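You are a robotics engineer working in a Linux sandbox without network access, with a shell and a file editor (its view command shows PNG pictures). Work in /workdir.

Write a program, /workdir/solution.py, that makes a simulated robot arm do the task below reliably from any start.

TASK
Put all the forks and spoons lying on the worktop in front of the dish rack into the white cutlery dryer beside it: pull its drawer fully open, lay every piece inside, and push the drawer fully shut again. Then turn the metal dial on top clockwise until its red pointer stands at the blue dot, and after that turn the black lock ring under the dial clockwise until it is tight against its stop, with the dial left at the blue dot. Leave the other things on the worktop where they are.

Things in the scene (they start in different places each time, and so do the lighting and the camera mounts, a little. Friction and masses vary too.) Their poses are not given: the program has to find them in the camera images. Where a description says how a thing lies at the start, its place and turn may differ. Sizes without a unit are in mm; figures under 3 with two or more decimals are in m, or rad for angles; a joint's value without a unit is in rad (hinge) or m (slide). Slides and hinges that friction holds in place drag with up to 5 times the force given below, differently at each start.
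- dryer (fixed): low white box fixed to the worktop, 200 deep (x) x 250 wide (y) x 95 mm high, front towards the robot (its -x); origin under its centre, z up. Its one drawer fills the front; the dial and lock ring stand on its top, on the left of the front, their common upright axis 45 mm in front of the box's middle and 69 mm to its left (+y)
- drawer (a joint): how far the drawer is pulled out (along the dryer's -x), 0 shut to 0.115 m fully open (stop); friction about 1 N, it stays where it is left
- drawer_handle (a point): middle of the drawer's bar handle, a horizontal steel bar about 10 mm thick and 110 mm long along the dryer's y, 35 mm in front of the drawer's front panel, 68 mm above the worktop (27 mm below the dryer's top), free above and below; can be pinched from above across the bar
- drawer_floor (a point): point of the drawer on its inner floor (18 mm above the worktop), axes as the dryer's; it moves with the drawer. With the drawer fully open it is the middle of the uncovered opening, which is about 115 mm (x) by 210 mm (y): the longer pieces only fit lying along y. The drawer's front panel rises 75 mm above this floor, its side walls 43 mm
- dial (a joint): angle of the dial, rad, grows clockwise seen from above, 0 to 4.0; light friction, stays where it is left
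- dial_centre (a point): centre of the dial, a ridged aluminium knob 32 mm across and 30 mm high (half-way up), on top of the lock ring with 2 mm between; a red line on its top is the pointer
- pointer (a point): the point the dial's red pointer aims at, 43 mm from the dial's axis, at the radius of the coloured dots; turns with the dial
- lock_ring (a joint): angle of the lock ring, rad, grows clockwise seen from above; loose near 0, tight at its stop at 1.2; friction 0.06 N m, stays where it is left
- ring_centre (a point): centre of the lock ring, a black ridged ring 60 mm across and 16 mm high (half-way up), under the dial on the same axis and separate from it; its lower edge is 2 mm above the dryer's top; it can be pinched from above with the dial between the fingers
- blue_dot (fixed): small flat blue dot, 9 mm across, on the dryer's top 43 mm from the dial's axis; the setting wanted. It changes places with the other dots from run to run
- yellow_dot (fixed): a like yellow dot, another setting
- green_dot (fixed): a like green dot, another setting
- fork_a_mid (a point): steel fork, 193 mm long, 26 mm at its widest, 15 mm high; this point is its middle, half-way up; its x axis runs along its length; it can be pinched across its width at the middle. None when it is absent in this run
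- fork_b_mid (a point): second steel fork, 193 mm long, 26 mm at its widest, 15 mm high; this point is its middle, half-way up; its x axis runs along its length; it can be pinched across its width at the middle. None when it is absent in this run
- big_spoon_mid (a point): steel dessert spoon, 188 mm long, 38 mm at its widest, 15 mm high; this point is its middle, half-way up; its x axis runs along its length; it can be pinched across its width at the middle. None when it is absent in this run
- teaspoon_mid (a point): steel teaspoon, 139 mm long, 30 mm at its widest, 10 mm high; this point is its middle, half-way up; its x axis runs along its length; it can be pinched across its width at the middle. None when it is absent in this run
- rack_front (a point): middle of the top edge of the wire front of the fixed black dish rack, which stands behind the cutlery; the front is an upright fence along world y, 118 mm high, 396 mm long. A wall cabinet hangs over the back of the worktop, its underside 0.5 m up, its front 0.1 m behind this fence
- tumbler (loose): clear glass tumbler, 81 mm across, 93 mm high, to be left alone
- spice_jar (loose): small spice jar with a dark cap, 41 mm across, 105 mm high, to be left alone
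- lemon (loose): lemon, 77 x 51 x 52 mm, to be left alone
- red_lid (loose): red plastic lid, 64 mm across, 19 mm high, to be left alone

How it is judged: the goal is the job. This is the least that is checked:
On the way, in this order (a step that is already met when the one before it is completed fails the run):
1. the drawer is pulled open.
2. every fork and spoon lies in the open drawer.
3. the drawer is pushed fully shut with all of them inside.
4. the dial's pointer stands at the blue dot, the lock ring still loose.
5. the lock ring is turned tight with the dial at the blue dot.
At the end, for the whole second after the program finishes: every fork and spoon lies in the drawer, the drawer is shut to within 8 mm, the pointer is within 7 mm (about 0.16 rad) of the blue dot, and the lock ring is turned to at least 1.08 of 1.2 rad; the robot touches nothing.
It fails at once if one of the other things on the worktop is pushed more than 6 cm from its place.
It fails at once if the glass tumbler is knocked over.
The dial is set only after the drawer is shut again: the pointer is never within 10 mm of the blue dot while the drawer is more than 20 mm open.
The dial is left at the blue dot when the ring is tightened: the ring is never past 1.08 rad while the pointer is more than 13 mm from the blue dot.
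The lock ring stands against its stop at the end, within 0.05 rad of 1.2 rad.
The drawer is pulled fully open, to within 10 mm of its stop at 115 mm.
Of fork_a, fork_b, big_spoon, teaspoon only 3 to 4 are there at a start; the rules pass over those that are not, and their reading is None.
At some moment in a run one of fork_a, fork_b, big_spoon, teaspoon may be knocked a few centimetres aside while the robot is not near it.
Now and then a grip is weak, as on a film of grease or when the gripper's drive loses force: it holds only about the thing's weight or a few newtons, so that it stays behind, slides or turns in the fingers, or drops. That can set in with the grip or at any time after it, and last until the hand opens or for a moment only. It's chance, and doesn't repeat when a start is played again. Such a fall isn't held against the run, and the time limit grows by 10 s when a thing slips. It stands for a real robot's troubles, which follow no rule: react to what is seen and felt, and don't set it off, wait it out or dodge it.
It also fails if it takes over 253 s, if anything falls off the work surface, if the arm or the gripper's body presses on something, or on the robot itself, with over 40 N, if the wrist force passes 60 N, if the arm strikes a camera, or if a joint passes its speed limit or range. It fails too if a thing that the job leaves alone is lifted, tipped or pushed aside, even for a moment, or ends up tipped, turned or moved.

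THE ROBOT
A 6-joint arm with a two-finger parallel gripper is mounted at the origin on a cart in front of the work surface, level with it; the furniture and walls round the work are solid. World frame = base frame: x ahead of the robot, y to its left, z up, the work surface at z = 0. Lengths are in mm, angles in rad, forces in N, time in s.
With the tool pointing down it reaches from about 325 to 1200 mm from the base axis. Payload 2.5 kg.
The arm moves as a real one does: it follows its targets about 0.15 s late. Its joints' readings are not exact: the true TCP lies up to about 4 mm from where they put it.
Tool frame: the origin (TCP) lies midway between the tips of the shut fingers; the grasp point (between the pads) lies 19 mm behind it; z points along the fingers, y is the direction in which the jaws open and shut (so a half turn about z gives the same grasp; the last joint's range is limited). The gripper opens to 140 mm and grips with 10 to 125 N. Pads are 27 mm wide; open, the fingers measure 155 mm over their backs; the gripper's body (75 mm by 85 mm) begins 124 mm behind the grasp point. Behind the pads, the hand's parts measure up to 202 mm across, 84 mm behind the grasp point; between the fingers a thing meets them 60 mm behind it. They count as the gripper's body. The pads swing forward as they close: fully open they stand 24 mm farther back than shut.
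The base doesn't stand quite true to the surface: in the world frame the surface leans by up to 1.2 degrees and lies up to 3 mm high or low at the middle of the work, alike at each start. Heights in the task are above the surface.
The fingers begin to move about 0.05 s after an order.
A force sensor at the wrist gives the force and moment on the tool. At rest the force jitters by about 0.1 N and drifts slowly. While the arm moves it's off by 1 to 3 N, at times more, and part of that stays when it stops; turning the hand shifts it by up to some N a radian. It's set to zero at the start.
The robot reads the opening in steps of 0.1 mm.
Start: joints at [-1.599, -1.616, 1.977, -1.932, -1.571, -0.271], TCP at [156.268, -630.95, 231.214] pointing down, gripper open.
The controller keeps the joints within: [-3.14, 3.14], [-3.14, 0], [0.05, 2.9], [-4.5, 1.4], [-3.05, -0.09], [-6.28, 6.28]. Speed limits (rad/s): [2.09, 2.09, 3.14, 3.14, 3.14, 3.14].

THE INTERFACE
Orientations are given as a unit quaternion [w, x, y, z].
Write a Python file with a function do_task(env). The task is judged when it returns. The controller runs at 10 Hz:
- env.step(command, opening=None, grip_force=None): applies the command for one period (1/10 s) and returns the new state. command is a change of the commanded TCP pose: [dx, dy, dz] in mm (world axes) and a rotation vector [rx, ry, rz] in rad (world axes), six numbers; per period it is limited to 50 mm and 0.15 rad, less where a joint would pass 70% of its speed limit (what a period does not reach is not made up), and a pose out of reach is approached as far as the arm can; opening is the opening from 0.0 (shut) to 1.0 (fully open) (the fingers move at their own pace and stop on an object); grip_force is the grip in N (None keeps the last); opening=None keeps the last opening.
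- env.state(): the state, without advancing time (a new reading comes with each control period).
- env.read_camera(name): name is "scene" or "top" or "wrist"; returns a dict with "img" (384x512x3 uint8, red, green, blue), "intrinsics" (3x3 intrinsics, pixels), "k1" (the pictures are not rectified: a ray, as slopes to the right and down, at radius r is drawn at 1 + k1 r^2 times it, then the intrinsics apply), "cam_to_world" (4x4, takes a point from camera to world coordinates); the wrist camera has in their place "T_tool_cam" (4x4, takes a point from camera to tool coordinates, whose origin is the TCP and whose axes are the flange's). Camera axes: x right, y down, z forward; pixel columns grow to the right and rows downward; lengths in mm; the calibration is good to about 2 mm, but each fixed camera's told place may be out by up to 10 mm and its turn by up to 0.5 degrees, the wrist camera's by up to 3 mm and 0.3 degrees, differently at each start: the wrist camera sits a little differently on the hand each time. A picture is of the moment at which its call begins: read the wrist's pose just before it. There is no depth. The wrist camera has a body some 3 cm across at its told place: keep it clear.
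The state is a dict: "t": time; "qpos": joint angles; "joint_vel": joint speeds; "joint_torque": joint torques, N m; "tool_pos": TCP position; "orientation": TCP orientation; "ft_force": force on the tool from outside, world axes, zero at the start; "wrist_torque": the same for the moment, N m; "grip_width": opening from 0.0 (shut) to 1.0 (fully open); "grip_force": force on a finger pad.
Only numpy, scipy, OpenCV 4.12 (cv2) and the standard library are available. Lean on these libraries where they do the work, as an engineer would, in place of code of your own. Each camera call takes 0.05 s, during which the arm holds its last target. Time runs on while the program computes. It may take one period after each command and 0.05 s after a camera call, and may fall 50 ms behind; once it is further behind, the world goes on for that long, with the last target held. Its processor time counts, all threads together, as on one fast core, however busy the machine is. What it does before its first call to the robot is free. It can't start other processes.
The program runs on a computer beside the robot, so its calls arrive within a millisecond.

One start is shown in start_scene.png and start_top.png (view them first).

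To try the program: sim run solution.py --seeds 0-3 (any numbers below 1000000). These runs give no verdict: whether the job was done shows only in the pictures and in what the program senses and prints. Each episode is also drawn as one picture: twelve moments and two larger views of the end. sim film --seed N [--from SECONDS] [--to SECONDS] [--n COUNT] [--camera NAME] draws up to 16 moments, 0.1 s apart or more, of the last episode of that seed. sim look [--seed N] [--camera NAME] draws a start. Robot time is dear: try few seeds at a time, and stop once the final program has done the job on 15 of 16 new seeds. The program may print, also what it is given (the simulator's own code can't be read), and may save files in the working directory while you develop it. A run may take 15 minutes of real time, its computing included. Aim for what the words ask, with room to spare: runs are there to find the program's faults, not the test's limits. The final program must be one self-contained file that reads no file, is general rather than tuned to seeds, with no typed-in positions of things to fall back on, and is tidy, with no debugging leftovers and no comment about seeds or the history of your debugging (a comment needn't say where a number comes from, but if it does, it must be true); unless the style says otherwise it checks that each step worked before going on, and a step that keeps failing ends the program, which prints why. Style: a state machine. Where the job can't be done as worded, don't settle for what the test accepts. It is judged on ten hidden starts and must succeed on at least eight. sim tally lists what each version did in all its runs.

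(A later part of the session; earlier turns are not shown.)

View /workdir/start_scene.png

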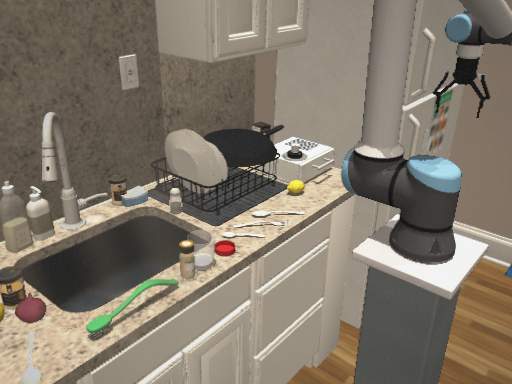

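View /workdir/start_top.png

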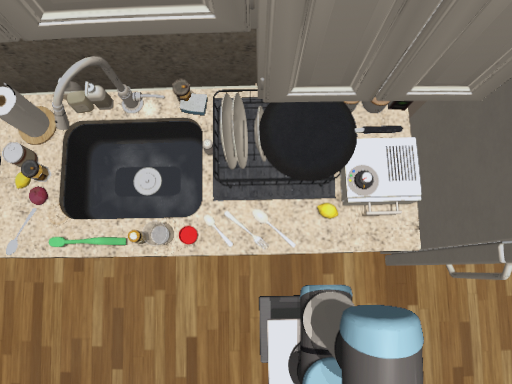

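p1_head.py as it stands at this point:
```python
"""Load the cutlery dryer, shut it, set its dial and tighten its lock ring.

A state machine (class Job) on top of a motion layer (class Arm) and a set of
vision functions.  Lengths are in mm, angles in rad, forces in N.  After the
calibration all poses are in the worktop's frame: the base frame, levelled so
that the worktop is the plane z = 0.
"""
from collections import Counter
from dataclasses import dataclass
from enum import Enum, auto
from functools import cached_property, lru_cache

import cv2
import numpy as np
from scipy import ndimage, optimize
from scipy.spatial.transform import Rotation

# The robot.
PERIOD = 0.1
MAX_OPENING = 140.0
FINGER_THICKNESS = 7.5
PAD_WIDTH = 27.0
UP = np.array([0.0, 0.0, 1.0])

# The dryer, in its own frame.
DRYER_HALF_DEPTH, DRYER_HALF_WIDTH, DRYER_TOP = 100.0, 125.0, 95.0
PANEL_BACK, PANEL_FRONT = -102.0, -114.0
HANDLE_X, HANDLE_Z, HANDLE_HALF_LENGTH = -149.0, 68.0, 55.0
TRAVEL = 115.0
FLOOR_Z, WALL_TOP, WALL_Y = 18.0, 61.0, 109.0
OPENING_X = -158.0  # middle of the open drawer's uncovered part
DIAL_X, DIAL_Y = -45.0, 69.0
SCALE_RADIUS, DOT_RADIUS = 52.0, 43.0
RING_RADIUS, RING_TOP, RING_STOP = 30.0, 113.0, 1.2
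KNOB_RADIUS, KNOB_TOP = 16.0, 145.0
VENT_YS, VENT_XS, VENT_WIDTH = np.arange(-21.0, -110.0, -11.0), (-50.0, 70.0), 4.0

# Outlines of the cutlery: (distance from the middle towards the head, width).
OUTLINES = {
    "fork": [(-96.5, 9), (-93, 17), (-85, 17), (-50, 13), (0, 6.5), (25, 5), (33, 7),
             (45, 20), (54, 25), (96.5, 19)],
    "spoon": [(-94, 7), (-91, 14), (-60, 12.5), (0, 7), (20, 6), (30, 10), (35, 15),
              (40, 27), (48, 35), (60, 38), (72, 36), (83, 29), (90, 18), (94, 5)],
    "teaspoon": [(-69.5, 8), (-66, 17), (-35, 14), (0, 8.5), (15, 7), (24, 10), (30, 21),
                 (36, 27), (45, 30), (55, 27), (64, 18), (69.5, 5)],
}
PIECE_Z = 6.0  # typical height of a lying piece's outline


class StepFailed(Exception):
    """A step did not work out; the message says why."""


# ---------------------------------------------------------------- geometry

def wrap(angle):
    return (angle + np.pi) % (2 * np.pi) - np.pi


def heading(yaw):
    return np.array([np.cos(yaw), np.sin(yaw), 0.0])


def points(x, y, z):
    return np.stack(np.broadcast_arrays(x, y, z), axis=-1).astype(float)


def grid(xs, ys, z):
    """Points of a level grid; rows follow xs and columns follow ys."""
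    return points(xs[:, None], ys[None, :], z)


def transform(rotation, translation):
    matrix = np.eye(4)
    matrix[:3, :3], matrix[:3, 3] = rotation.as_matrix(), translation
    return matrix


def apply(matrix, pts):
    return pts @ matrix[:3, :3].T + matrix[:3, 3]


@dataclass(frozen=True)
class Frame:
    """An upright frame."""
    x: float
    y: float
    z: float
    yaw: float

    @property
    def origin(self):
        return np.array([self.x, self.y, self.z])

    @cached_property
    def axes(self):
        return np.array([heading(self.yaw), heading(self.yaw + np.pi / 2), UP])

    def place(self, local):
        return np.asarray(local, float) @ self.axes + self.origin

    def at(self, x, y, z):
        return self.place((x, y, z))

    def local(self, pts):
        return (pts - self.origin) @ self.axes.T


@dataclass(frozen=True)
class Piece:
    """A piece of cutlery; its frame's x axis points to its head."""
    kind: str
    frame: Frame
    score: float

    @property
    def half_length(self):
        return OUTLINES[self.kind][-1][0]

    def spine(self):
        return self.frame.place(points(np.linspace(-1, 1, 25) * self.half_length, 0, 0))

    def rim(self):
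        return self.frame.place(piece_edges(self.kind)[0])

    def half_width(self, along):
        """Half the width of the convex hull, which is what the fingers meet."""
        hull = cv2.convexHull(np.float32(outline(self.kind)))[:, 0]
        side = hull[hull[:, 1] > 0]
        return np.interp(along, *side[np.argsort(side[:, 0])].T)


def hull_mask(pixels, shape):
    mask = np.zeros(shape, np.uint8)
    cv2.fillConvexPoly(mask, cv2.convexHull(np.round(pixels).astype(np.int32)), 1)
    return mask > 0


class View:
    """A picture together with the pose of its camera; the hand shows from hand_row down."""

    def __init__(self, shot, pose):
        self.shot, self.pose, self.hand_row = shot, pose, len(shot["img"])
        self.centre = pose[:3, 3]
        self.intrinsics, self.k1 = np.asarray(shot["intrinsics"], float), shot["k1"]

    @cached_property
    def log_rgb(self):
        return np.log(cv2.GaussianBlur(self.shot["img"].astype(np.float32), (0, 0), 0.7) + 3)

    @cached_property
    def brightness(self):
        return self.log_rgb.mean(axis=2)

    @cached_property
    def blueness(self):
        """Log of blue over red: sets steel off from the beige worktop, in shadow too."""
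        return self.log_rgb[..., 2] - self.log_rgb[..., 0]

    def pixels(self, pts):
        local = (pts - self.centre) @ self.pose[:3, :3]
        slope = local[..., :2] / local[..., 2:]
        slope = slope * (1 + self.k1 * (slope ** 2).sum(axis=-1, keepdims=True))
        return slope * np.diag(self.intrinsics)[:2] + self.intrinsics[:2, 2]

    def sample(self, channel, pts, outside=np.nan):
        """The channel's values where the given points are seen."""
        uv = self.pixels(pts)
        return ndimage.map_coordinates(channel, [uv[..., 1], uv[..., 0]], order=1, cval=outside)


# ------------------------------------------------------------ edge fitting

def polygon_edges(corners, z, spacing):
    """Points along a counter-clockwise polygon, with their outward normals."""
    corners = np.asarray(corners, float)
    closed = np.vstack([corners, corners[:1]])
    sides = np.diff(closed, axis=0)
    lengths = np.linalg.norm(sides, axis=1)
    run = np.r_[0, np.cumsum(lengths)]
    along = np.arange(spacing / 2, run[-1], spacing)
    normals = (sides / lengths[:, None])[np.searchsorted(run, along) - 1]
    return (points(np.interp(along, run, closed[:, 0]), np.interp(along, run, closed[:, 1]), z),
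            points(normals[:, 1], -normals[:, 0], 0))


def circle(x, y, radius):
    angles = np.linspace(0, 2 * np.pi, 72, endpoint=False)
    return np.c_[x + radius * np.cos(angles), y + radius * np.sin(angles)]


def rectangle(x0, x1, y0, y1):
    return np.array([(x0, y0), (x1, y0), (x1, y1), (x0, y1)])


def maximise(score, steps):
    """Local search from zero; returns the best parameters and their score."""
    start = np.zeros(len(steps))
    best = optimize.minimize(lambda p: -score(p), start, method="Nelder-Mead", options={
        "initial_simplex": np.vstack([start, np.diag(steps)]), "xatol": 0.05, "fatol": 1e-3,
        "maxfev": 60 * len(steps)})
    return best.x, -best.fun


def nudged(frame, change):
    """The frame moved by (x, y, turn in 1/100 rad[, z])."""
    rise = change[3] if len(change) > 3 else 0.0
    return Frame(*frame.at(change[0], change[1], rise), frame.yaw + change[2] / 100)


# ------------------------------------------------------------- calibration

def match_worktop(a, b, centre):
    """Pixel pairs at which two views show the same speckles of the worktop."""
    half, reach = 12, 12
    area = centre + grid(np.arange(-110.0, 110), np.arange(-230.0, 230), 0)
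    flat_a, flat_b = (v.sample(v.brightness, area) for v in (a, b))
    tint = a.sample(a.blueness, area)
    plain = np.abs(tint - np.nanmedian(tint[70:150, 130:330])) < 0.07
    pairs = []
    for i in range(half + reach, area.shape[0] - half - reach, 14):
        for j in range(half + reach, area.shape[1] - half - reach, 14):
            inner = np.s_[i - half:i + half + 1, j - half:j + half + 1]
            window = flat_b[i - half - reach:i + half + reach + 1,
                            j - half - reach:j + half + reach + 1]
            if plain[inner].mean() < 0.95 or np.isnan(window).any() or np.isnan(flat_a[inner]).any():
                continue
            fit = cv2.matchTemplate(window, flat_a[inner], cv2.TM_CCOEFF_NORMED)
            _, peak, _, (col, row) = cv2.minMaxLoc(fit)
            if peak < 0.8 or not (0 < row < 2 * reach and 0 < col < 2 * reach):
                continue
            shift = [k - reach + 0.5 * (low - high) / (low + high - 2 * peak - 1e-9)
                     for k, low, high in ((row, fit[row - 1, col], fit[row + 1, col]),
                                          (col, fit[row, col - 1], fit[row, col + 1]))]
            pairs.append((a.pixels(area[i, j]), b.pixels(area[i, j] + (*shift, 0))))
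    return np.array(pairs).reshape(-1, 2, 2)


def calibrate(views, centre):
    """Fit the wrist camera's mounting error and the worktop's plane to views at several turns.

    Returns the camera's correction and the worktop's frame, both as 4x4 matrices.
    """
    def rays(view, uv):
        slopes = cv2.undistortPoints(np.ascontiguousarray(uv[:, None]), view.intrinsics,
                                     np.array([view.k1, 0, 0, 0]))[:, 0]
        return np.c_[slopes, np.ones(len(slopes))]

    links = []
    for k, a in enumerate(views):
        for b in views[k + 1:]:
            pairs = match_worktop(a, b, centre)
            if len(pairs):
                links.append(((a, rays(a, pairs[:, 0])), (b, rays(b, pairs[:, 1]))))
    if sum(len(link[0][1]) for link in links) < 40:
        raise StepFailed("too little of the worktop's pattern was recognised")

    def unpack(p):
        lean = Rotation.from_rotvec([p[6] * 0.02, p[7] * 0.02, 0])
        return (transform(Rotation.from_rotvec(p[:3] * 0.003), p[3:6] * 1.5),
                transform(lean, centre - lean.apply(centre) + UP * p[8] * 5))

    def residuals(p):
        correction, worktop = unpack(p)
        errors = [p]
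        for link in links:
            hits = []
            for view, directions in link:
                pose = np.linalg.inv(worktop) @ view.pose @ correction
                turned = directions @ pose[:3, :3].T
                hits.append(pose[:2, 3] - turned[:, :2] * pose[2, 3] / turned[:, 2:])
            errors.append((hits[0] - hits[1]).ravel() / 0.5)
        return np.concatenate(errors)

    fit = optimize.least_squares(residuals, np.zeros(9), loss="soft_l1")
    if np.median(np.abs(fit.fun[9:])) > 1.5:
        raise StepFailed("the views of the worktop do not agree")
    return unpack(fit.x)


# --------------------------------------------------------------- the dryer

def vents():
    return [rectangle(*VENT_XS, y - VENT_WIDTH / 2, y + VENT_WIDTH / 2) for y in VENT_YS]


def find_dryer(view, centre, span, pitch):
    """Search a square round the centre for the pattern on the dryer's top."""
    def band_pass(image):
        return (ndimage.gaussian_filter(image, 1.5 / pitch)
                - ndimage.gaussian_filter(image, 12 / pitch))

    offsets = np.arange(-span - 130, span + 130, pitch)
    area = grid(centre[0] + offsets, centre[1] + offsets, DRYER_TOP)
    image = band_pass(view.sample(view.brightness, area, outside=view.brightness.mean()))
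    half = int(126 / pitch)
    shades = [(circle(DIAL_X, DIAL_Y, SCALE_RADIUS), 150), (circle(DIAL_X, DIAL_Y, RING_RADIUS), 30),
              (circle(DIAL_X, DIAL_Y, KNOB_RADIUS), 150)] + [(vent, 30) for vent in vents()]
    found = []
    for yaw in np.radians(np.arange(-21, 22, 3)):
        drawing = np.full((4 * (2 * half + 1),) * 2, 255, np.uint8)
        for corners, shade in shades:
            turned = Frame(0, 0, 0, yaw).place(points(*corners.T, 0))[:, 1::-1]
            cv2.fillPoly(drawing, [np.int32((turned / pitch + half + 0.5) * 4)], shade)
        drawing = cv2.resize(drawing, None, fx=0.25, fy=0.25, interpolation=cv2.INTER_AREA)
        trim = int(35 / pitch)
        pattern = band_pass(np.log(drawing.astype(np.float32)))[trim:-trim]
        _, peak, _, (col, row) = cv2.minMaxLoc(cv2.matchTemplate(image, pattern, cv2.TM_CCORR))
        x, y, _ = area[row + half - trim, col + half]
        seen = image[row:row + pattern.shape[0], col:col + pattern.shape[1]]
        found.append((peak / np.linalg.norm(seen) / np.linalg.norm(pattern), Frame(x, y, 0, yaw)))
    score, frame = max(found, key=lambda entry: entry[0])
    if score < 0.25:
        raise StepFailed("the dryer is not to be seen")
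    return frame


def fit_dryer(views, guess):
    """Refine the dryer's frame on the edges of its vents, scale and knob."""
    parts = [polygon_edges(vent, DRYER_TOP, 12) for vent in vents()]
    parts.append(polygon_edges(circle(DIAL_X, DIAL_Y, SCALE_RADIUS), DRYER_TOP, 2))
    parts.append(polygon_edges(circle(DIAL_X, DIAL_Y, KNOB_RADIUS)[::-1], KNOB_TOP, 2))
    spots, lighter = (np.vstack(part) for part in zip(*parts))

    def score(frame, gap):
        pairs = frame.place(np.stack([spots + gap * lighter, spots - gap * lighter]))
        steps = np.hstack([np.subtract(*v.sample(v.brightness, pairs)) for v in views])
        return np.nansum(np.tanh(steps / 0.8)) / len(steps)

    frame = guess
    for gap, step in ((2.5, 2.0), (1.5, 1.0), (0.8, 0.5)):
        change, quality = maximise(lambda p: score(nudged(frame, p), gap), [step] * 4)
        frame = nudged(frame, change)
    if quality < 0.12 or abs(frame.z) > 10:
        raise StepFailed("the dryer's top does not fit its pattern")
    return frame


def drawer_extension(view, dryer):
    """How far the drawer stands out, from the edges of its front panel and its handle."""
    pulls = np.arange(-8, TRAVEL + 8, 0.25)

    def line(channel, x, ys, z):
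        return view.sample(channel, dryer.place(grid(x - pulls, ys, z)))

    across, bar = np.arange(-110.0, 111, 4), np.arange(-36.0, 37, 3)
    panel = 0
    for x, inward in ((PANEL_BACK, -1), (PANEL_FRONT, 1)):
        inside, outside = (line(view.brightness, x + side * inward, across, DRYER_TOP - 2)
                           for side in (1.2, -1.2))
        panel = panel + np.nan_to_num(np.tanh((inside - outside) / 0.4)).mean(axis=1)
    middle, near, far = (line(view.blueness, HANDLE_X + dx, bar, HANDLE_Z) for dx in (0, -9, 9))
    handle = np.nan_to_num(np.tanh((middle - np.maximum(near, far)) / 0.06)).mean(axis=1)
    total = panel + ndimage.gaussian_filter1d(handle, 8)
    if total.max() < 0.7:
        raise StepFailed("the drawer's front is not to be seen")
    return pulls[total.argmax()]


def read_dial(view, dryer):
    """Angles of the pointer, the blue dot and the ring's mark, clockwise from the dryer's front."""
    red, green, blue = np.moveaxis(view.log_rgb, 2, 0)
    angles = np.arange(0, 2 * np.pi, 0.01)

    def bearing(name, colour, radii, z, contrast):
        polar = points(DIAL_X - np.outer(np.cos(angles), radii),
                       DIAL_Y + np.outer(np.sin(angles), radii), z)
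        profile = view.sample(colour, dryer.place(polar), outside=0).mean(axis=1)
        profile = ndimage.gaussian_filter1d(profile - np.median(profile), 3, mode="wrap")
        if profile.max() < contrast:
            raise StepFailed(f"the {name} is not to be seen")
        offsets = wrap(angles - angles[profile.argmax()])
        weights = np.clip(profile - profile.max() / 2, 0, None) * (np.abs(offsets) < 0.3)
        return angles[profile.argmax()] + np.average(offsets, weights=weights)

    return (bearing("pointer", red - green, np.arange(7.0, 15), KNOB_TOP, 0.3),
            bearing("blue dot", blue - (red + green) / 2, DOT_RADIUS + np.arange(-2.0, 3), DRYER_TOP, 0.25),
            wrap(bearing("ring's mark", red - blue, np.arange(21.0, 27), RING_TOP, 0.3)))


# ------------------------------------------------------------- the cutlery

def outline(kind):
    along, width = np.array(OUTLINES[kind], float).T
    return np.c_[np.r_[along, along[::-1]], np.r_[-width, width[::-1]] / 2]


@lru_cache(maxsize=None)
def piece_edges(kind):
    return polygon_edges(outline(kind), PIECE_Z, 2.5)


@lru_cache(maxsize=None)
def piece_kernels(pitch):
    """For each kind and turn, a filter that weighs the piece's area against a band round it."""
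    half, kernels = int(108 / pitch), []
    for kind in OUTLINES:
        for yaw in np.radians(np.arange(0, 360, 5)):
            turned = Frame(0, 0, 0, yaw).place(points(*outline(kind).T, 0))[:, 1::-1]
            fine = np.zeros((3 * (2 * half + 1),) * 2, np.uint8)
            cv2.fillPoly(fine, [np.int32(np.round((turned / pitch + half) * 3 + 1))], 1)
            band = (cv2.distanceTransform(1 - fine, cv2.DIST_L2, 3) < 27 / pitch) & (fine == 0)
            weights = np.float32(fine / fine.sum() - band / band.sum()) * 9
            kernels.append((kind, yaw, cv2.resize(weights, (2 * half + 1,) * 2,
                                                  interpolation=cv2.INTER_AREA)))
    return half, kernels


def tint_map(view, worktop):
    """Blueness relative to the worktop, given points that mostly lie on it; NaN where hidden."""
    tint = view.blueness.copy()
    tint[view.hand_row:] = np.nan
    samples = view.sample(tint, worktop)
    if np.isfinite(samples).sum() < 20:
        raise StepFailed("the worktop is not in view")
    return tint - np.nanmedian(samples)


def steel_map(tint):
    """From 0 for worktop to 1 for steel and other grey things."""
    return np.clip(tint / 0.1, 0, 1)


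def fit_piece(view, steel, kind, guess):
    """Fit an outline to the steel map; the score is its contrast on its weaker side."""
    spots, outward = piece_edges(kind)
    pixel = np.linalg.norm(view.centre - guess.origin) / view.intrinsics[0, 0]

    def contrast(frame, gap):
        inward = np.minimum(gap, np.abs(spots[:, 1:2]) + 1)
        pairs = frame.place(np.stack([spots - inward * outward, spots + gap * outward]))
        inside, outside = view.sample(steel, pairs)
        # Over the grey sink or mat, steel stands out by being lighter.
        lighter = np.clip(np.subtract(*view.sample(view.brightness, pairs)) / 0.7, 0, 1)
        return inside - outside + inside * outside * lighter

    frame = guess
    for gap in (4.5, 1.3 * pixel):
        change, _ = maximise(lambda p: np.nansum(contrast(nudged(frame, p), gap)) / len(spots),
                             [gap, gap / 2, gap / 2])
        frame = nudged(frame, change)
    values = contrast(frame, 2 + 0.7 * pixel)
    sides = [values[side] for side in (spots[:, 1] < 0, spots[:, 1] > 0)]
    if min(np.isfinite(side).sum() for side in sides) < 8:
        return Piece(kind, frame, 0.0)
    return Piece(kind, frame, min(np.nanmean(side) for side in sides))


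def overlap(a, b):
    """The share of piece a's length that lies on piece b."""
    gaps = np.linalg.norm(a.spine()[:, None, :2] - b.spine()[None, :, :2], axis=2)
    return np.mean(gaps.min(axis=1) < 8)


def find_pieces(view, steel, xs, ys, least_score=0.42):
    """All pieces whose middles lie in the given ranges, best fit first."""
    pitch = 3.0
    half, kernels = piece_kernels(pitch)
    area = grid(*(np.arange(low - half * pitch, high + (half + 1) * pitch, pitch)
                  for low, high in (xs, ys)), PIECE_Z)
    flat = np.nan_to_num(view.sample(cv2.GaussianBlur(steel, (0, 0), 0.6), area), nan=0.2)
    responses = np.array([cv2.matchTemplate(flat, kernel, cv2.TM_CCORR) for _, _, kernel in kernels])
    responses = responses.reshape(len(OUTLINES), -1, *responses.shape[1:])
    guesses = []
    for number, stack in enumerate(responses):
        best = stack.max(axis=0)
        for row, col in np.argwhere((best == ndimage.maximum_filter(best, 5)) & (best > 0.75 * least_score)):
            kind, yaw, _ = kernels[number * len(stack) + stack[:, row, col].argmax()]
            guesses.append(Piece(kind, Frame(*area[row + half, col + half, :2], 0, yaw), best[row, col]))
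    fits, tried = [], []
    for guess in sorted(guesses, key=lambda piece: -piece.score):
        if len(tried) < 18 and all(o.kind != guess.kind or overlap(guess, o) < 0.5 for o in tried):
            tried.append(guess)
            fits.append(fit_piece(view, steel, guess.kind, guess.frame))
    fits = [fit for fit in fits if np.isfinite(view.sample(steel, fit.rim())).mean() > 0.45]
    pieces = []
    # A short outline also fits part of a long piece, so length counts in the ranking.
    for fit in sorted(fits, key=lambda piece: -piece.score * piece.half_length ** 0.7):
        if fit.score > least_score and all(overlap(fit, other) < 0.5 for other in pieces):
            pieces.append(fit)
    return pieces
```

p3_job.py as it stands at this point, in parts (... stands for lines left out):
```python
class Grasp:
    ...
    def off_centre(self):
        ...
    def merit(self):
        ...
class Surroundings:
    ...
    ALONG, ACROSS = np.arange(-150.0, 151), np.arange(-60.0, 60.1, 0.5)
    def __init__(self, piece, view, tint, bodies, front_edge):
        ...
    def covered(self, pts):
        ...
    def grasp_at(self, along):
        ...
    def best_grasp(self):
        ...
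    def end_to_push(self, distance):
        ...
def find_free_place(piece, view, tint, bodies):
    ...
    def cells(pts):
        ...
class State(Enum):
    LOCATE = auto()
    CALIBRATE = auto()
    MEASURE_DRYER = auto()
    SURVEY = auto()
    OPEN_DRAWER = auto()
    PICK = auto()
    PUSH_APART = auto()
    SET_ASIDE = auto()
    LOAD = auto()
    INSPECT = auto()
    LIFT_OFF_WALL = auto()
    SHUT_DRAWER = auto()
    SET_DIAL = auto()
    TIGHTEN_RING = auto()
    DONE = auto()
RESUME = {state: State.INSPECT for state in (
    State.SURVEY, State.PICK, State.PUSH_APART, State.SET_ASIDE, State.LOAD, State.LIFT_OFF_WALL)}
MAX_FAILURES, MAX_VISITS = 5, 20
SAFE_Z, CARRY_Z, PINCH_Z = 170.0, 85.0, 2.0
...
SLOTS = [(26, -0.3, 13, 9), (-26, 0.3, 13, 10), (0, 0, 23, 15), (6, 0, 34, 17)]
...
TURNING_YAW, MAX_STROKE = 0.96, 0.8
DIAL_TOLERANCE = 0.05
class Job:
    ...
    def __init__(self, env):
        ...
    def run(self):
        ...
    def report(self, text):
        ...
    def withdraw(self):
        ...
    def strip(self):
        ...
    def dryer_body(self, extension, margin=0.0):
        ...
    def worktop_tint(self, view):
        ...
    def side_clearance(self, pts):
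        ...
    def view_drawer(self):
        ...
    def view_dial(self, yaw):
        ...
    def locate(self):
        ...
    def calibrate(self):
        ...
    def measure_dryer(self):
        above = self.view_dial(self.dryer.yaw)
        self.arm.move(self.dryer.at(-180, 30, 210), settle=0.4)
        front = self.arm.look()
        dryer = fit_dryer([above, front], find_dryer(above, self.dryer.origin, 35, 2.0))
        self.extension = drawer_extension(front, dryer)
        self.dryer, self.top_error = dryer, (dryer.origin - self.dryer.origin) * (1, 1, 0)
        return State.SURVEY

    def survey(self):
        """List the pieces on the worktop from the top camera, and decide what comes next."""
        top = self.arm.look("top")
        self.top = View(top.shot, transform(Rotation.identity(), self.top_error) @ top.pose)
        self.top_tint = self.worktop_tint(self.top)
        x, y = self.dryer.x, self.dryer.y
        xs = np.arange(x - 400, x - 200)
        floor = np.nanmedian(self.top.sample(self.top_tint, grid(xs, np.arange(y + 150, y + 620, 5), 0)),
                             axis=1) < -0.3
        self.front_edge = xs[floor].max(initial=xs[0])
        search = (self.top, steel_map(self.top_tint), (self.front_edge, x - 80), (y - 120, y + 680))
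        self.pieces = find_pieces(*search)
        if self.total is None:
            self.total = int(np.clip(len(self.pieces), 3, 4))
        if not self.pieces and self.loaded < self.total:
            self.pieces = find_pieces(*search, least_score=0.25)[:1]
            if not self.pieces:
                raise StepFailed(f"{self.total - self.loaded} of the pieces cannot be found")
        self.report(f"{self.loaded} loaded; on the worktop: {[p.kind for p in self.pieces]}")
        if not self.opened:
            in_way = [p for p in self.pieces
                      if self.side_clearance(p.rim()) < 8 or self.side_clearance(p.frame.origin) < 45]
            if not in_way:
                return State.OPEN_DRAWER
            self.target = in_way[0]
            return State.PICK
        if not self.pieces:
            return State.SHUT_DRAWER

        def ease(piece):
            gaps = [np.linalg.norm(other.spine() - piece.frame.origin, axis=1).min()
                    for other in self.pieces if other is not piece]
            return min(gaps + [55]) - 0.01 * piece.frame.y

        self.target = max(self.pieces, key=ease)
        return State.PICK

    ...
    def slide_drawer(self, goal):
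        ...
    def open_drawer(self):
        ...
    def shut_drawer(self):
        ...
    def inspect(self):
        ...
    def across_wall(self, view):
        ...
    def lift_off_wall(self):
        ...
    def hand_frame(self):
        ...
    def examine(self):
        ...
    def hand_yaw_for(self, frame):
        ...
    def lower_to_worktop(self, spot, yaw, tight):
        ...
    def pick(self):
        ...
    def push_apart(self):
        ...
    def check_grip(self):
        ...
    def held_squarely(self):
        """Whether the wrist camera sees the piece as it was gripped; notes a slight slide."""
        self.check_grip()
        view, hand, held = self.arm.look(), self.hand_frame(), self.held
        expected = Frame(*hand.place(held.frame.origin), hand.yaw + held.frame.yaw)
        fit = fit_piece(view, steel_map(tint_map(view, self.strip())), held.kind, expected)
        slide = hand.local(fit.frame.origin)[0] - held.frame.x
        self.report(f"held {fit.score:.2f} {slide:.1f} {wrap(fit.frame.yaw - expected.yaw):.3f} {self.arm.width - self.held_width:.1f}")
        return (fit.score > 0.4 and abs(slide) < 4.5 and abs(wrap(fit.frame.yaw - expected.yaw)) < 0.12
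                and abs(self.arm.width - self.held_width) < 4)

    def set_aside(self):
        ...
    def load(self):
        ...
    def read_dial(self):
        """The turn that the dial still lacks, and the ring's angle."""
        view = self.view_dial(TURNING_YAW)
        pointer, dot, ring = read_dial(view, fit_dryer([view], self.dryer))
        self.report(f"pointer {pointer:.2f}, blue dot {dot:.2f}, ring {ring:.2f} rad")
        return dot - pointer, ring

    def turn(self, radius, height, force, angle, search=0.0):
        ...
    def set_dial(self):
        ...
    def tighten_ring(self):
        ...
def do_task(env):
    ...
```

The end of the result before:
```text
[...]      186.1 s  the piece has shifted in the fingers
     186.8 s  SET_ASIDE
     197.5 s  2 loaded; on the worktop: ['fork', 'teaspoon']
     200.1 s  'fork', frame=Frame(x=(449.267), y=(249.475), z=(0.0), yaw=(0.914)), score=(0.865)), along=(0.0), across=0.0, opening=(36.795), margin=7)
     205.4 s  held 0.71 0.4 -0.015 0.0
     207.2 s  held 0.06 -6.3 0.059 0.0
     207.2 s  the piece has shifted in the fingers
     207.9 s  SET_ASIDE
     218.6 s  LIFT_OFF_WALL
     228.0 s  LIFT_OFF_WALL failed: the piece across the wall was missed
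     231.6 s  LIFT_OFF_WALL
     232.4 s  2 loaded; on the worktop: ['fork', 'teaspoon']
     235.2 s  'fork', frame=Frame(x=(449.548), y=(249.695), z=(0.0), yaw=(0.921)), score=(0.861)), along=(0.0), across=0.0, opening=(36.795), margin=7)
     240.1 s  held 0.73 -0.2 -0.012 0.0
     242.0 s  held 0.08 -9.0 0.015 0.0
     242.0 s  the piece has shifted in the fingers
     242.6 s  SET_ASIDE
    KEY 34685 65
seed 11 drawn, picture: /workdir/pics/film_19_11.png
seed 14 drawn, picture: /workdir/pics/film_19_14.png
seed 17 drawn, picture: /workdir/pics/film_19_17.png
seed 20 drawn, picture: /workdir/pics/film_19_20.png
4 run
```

```bash
cd /workdir; cat > at.py <<'E'
import pickle,sys,cv2,numpy as np
ims=[]
for a in sys.argv[1:]:
    k,t=a.split(':'); n='top' if t[-1]=='t' else 'wrist'; t=float(t.rstrip('t'))
    c=min((c for c in pickle.load(open(f'data/r{k}.pkl','rb')) if c['name']==n),key=lambda c:abs(c['t']-t))
    im=c['img'][:,:,::-1].copy()
    if n=='top': im=cv2.resize(im[100:292,170:426],None,fx=2,fy=2,interpolation=cv2.INTER_CUBIC)
    cv2.putText(im,'%s %.1f'%(k,c['t']),(5,375),0,.6,(0,255,255),2); ims.append(im)
while len(ims)%4: ims.append(ims[0]*0)
cv2.imwrite('v.png',np.vstack([np.hstack(ims[i:i+4]) for i in range(0,len(ims),4)]))
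E
python3 at.py 31585:18t 31585:37t 31585:42.7 31585:106.5 31627:47.9t 31627:68.7 33553:44.7 33553:58 33553:63.3 34685:48.6 34685:88 34685:108.6 31585:103.4t 31585:76.1 34685:106.8 31627:119.6
```

View /workdir/v.png

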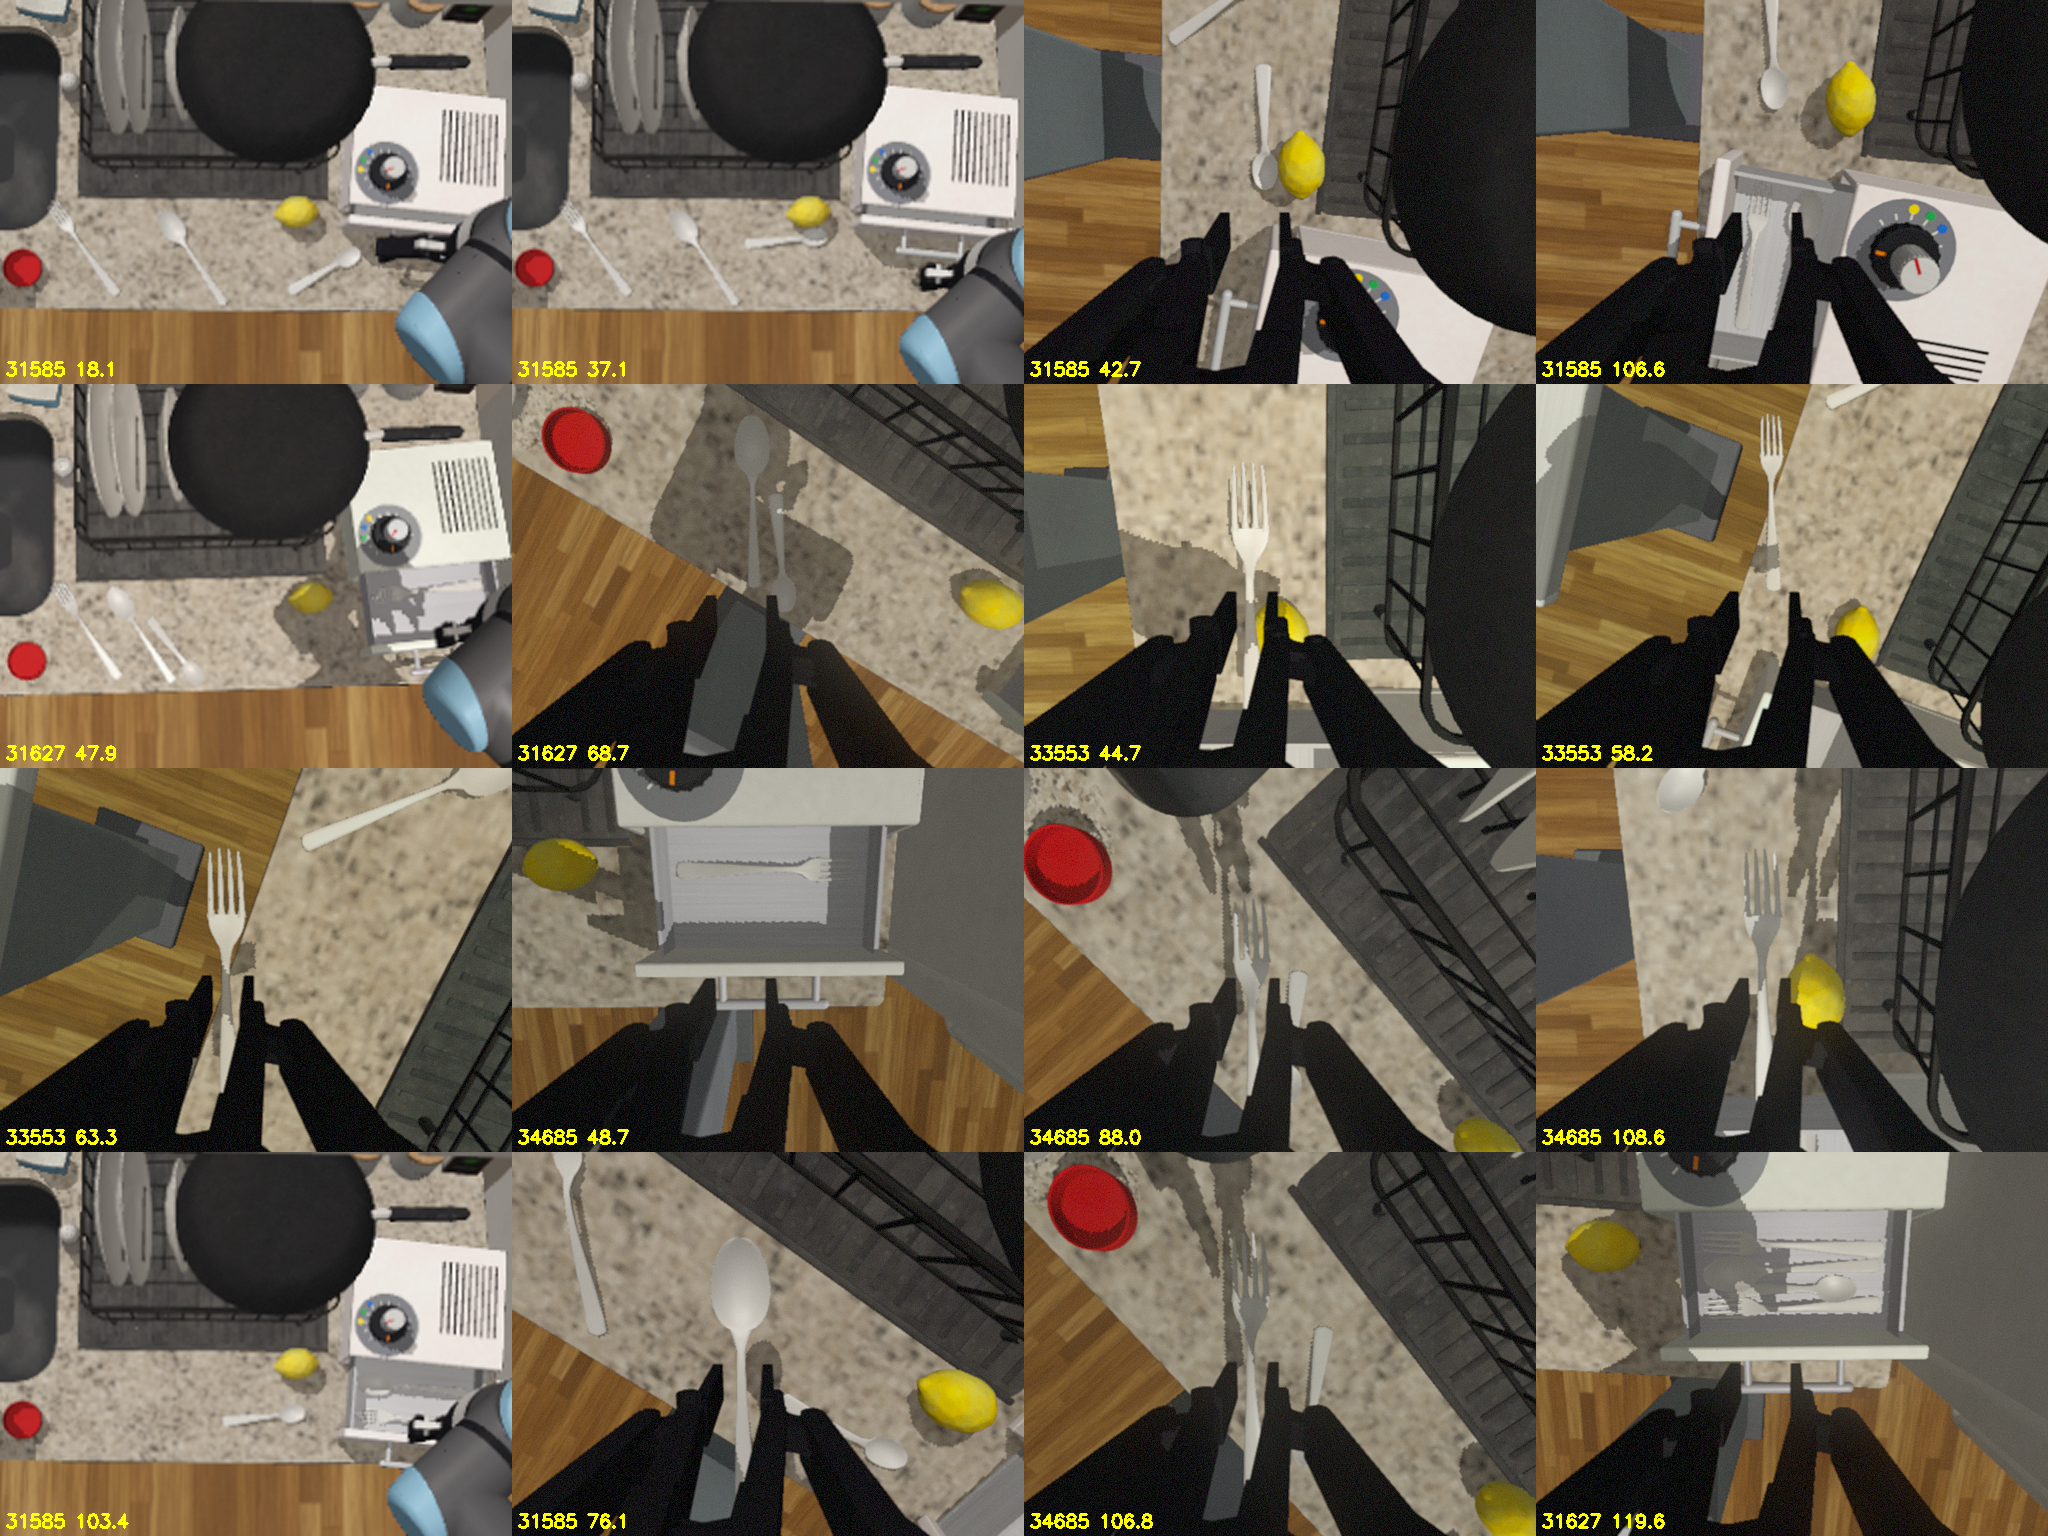

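```bash
cd /workdir; python3 - <<'E'
s=open('p1_head.py').read()
a=s.index("def fit_piece("); 
s=s[:a]+'''def edge_contrast(view, steel, kind, frame, gap):
    """For each point of the outline, how much more steel lies inside it than a gap outside."""
    spots, outward = piece_edges(kind)
    solid = np.abs(spots[:, 1]) + 1
    if kind == "fork":
        solid[spots[:, 0] > TINES_FROM] = TINE_WIDTH / 2
    inward = np.minimum(gap, solid)[:, None]
    pairs = frame.place(np.stack([spots - inward * outward, spots + gap * outward]))
    inside, outside = view.sample(steel, pairs)
    # Over the grey sink or mat, steel stands out by being lighter.
    lighter = np.clip(np.subtract(*view.sample(view.brightness, pairs)) / 0.7, 0, 1)
    return inside - outside + inside * outside * lighter


def rate_piece(view, steel, kind, frame):
    """The piece, scored by the contrast along the weaker of its two sides."""
    values = edge_contrast(view, steel, kind, frame, 2 + 0.7 * view.pixel_size(frame.origin))
    left = piece_edges(kind)[0][:, 1] > 0
    sides = [side[np.isfinite(side)] for side in (values[left], values[~left])]
    return Piece(kind, frame, min(side.mean() if len(side) >= 8 else 0.0 for side in sides))


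def fit_piece(view, steel, kind, frame, rough):
    """Fit an outline to the steel map, from a rough or a close guess of its frame."""
    for gap in [4.5] * rough + [max(1.3 * view.pixel_size(frame.origin), 1.2)]:
        change, _ = maximise(
            lambda p: np.nansum(edge_contrast(view, steel, kind, nudged(frame, p), gap)) / 100,
            [gap, gap / 2, gap / 2])
        frame = nudged(frame, change)
    return rate_piece(view, steel, kind, frame)


'''+s[s.index("def overlap("):]
a=s.index("            fits.append(fit_piece(")
s=s[:a]+'''            fits.append(fit_piece(view, steel, guess.kind, guess.frame, rough=True))
    fits = [fit for fit in fits if np.isfinite(view.sample(steel, fit.rim())).mean() > 0.45]
    # Take the best fit and wipe it from the map, so that no steel is counted twice.
    # A short outline also fits part of a long piece, so length counts in the ranking.
    pieces, steel = [], steel.copy()
    while fits := [fit for fit in fits if fit.score > least_score]:
        pieces.append(max(fits, key=lambda fit: fit.score * fit.half_length ** 0.7))
        spots, outward = piece_edges(pieces[-1].kind)
        wiped = view.pixels(pieces[-1].frame.place(spots + 2.5 * outward))
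        cv2.fillPoly(steel, [np.int32(np.round(wiped))], 0)
        fits = [rate_piece(view, steel, fit.kind, fit.frame) for fit in fits
                if overlap(fit, pieces[-1]) < 0.7]
    return pieces
'''
s=s.replace("PIECE_Z = 6.0","TINES_FROM, TINE_WIDTH = 56.0, 3.0\nPIECE_Z = 6.0")
s=s.replace('''    def sample(self, channel''','''    def pixel_size(self, point):
        return np.linalg.norm(point - self.centre) / self.intrinsics[0, 0]

    def sample(self, channel''')
s=s.replace("def fit_dryer(views, guess):","def fit_dryer(view, guess):").replace("np.hstack([np.subtract(*v.sample(v.brightness, pairs)) for v in views])","np.subtract(*view.sample(view.brightness, pairs))")
open('p1_head.py','w').write(s)

s=open('p3_job.py').read()
a=s.index("        above = self.view_dial(self.dryer.yaw)"); b=s.index("    def survey(")
s=s[:a]+'''        view = self.view_dial(self.dryer.yaw)
        dryer = fit_dryer(view, find_dryer(view, self.dryer.origin, 35, 2.0))
        self.top_error = self.top_error + (dryer.origin - self.dryer.origin) * (1, 1, 0)
        self.dryer = dryer
        return State.INSPECT

'''+s[b:]
s=s.replace("fit_dryer([view], self.dryer)","fit_dryer(view, self.dryer)").replace("(y - 120, y + 680)","(y + 70, y + 680)")
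s=s.replace("held.kind, expected)","held.kind, expected, rough=False)")
open('p3_job.py','w').write(s)
E
cat > replay.py <<'E'
import pickle,sys,time
exec(open('p1_head.py').read()+open('p2_arm.py').read()+open('p3_job.py').read())
def mk(c):
    v=View(c,c['cam_to_world'])
    if c['name']=='wrist': v.hand_row=int(v.pixels(apply(c['hand'],np.array([16.5,0,0])))[1])
    return v
f=lambda p:'%s(%.0f,%.0f,%.0f) %.2f'%(p.kind,p.frame.x,p.frame.y,np.degrees(p.frame.yaw)%360,p.score)
for k in sys.argv[1:]:
    o=pickle.load(open(f'data/r{k}.pkl','rb')); print('==',k)
    j=Job.__new__(Job); j.extension=0; off=None; last=None
    for c in o[7:]:
        if c['t']>135: break
        j.dryer=d=Frame(*c['dryer']); v=mk(c); h=c['hand'][:3,3]; yaw=np.arctan2(c['hand'][1,0],c['hand'][0,0]); t=time.process_time()
        if c['name']=='top':
            if off is None: off=(d.origin-find_dryer(mk(o[0]),(650,100),550,3.0).origin)*(1,1,0)
            v=View(c,transform(Rotation.identity(),off)@v.pose)
            print('%.1f top'%c['t'],[f(p) for p in find_pieces(v,steel_map(j.worktop_tint(v)),(365,d.x-80),(d.y+70,d.y+680),0.25)],'%.2fs'%(time.process_time()-t))
        elif abs(h[2]-170)<1.5 and np.linalg.norm(d.local(h)[:2]-(-223,20))<3: j.extension=drawer_extension(v,d)
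        elif abs(h[2]-170)<1.5:
            m=h+63*heading(yaw); ps=find_pieces(v,steel_map(j.worktop_tint(v)),m[0]+np.array([-90,90]),m[1]+np.array([-130,130]),.3)
            print('%.1f   look'%c['t'],[f(p) for p in ps],'%.2fs'%(time.process_time()-t))
            if ps: last=min(ps,key=lambda p:np.linalg.norm(p.frame.origin[:2]-m[:2])); flip=np.cos(last.frame.yaw-yaw)<0
        elif abs(h[2]-85)<2:
            e=Frame(*(h-2*UP),yaw+np.pi*flip); p=fit_piece(v,steel_map(tint_map(v,j.strip())),last.kind,e,False)
            print('%.1f      held'%c['t'],last.kind,flip,'%.2f slide %.1f side %.1f yaw %.3f'%(p.score,*((p.frame.origin-h)@np.array([heading(yaw),heading(yaw+1.5708)]).T),wrap(p.frame.yaw-e.yaw)))
E
python3 replay.py 31585 31627 33553 34685 31560
```

```text
== 31585
18.1 top ['spoon(459,141,35) 0.88', 'fork(471,324,37) 0.79', 'teaspoon(439,-81,300) 0.88'] 2.03s
21.8   look ['teaspoon(437,-80,300) 0.94'] 2.13s
37.1 top ['spoon(459,141,35) 0.88', 'fork(471,324,37) 0.79', 'teaspoon(490,4,276) 0.89'] 0.96s
40.4   look ['teaspoon(488,5,276) 0.98'] 2.16s
42.7   look ['teaspoon(488,5,276) 0.97', 'teaspoon(436,130,37) 0.94'] 2.02s
55.8 top ['spoon(459,141,35) 0.89', 'fork(471,324,37) 0.79', 'teaspoon(448,21,277) 0.86'] 1.55s
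68.2 top ['spoon(459,141,35) 0.89', 'fork(471,324,37) 0.79', 'teaspoon(448,21,277) 0.86'] 0.91s
70.5   look ['spoon(458,144,35) 0.96', 'teaspoon(446,24,277) 0.95'] 0.92s
76.1      held spoon False 0.97 slide 3.5 side 0.3 yaw -0.009
77.6      held spoon False 0.95 slide 3.5 side 0.5 yaw -0.010
85.1 top ['fork(471,324,37) 0.79', 'teaspoon(448,21,277) 0.86'] 1.05s
88.3   look ['fork(471,328,37) 0.90'] 1.99s
93.9      held fork False 0.85 slide -0.9 side 0.6 yaw -0.011
96.1      held fork False 0.81 slide -1.3 side 0.8 yaw -0.015
103.4 top ['teaspoon(448,21,277) 0.85'] 1.01s
106.6   look ['teaspoon(446,23,277) 0.91'] 0.97s
110.5 top ['teaspoon(448,21,277) 0.85'] 1.15s
113.6   look ['teaspoon(446,23,277) 0.92'] 2.58s
118.0 top ['teaspoon(448,21,277) 0.85'] 1.34s
121.2   look ['teaspoon(446,23,277) 0.92'] 1.05s
125.5 top ['teaspoon(448,21,277) 0.85'] 1.01s
128.4   look ['teaspoon(446,23,277) 0.92'] 0.89s
132.3 top ['teaspoon(448,21,277) 0.85'] 1.04s
== 31627
17.4 top ['spoon(460,228,33) 0.88', 'fork(469,45,55) 0.80', 'fork(467,319,33) 0.78', 'teaspoon(461,143,225) 0.88'] 1.14s
29.8 top ['spoon(460,228,33) 0.87', 'fork(469,45,55) 0.80', 'fork(467,319,33) 0.78', 'teaspoon(461,143,225) 0.88'] 1.14s
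31.7   look ['fork(474,47,55) 0.91', 'teaspoon(465,144,224) 0.96'] 1.55s
39.3      held fork False 0.85 slide -1.2 side 0.5 yaw -0.010
40.5      held fork False 0.85 slide -1.5 side 0.4 yaw -0.008
47.9 top ['spoon(460,228,33) 0.86', 'fork(467,319,33) 0.78', 'teaspoon(431,173,218) 0.86'] 0.97s
51.0   look ['spoon(466,229,32) 0.91', 'fork(475,322,32) 0.88'] 2.12s
56.5      held fork False 0.85 slide -0.1 side 0.6 yaw -0.013
58.9      held fork False 0.86 slide -1.0 side 0.4 yaw -0.008
66.0 top ['spoon(460,228,33) 0.85', 'teaspoon(431,173,218) 0.85'] 1.32s
68.7   look ['spoon(466,230,32) 0.96', 'fork(415,158,217) 0.86'] 2.09s
81.8 top ['spoon(436,264,49) 0.80', 'teaspoon(431,173,218) 0.85'] 0.90s
84.4   look ['spoon(441,265,50) 0.88', 'teaspoon(435,173,217) 0.98'] 2.21s
90.0      held teaspoon True 0.96 slide 2.6 side -0.3 yaw 0.005
91.7      held teaspoon True 0.91 slide 2.3 side 0.5 yaw -0.012
99.7 top ['spoon(437,264,49) 0.79'] 0.94s
102.5   look ['spoon(443,266,49) 0.95'] 2.53s
107.5      held spoon False 0.98 slide -0.5 side 0.2 yaw -0.002
109.5      held spoon False 0.95 slide -0.4 side 0.7 yaw -0.008
119.6 top [] 1.83s
== 33553
17.9 top ['spoon(462,232,41) 0.87', 'fork(464,312,36) 0.80', 'fork(428,41,102) 0.79'] 1.34s
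30.8 top ['spoon(462,232,41) 0.87', 'fork(464,312,36) 0.81', 'fork(428,41,102) 0.79'] 1.89s
34.3   look ['fork(428,43,103) 0.88'] 1.82s
43.8      held fork False 0.86 slide -1.2 side 0.7 yaw -0.011
44.7      held fork False 0.85 slide -1.1 side 0.7 yaw -0.011
54.9 top ['spoon(462,232,41) 0.86', 'fork(464,312,36) 0.80', 'fork(373,49,110) 0.71'] 0.99s
58.2   look ['fork(372,50,110) 0.86'] 2.12s
63.3      held fork False 0.87 slide -1.5 side -0.0 yaw 0.004
73.3 top ['spoon(462,232,41) 0.87', 'fork(464,312,36) 0.81', 'fork(414,41,102) 0.80'] 0.97s
76.4   look ['fork(414,43,102) 0.90'] 2.50s
81.6      held fork False 0.85 slide -1.2 side 0.8 yaw -0.010
82.6      held fork False 0.83 slide -1.5 side 0.7 yaw -0.010
89.9 top ['spoon(462,232,41) 0.86', 'fork(464,312,36) 0.80'] 0.90s
92.5   look ['spoon(463,234,41) 0.94', 'fork(465,315,36) 0.91'] 2.35s
97.4      held spoon False 0.96 slide -1.2 side 0.5 yaw -0.003
99.2      held spoon False 0.97 slide -1.1 side 0.5 yaw -0.002
106.3 top ['fork(464,312,36) 0.79'] 0.94s
109.2   look ['fork(465,314,36) 0.91'] 2.02s
114.1      held fork False 0.85 slide -1.1 side 0.8 yaw -0.011
116.4      held fork False 0.83 slide -1.2 side 0.8 yaw -0.010
124.4 top [] 0.91s
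== 34685
17.8 top ['spoon(449,325,55) 0.85', 'fork(462,13,250) 0.70', 'fork(462,233,50) 0.62', 'teaspoon(454,184,220) 0.74'] 1.93s
30.4 top ['spoon(449,326,55) 0.90', 'fork(462,13,250) 0.71', 'fork(461,233,50) 0.62', 'teaspoon(456,184,220) 0.74'] 1.26s
32.7   look ['fork(463,10,250) 0.93'] 3.03s
40.6      held fork True 0.95 slide 0.1 side 0.4 yaw -0.010
41.5      held fork True 0.90 slide -0.0 side 0.3 yaw -0.009
61.8 top ['spoon(449,326,55) 0.90', 'fork(461,233,50) 0.63', 'teaspoon(456,184,220) 0.75'] 1.85s
64.8   look ['spoon(452,324,55) 0.98', 'fork(466,231,50) 0.89'] 2.79s
70.1      held spoon False 0.95 slide -1.0 side 0.4 yaw 0.001
72.5      held spoon False 0.92 slide -1.2 side 0.7 yaw -0.007
79.6 top ['fork(461,233,50) 0.63', 'teaspoon(456,184,220) 0.73'] 0.92s
82.3   look ['fork(466,232,50) 0.82', 'fork(438,165,220) 0.79'] 2.12s
88.0      held fork False 0.07 slide -1.2 side 0.2 yaw 0.007
98.7 top ['fork(445,250,51) 0.76', 'teaspoon(456,183,223) 0.86'] 0.92s
101.7   look ['fork(449,249,51) 0.91', 'fork(441,163,224) 0.81'] 2.13s
106.8      held fork False 0.77 slide 1.1 side 0.7 yaw -0.009
108.6      held fork False 0.72 slide 1.1 side 0.9 yaw -0.011
120.0 top ['fork(445,250,51) 0.76', 'teaspoon(456,183,224) 0.87'] 0.96s
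122.6   look ['fork(449,250,51) 0.91', 'fork(440,163,224) 0.83'] 0.87s
128.0      held fork False 0.78 slide 0.3 side 1.2 yaw -0.018
129.9      held fork False 0.71 slide 0.3 side 1.0 yaw -0.012
== 31560
16.9 top ['spoon(459,136,47) 0.87', 'fork(463,44,55) 0.79', 'fork(466,330,32) 0.67', 'teaspoon(463,298,31) 0.75'] 1.31s
29.3 top ['spoon(459,136,47) 0.88', 'fork(463,44,55) 0.79', 'fork(466,330,32) 0.69', 'teaspoon(463,298,31) 0.76'] 1.84s
31.2   look ['spoon(455,134,48) 0.97', 'fork(462,44,55) 0.91'] 2.46s
39.3      held fork False 0.84 slide -1.6 side 0.9 yaw -0.012
40.5      held fork False 0.80 slide -1.7 side 0.6 yaw -0.008
47.7 top ['spoon(459,136,47) 0.86', 'fork(466,330,32) 0.67', 'teaspoon(463,298,31) 0.74'] 0.92s
49.9   look ['spoon(456,135,48) 0.95'] 2.08s
55.4      held spoon False 0.97 slide -0.2 side 0.7 yaw -0.007
56.8      held spoon False 0.93 slide -0.4 side 0.6 yaw -0.003
63.8 top ['fork(466,330,32) 0.65', 'teaspoon(463,298,31) 0.73'] 0.88s
66.9   look ['fork(465,329,32) 0.87', 'teaspoon(460,297,32) 0.86'] 2.28s
77.5 top ['fork(495,347,31) 0.63', 'teaspoon(464,299,31) 0.71'] 0.97s
80.6   look ['fork(494,347,32) 0.90', 'teaspoon(460,297,32) 0.86'] 2.16s
92.3 top ['fork(495,347,32) 0.70', 'teaspoon(475,280,31) 0.71'] 0.90s
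95.2   look ['fork(494,347,32) 0.91', 'teaspoon(472,279,32) 0.84'] 2.13s
100.6      held teaspoon False 0.95 slide 6.3 side 0.1 yaw 0.002
102.6      held teaspoon False 0.96 slide 6.1 side 0.6 yaw -0.009
110.5 top ['fork(495,347,32) 0.69'] 0.88s
113.7   look ['fork(494,347,32) 0.82'] 1.03s
118.7      held fork False 0.84 slide 0.2 side 0.9 yaw -0.011
121.2      held fork False 0.86 slide -0.5 side 0.9 yaw -0.011
131.2 top ['spoon(534,-102,37) 0.36'] 0.90s
```

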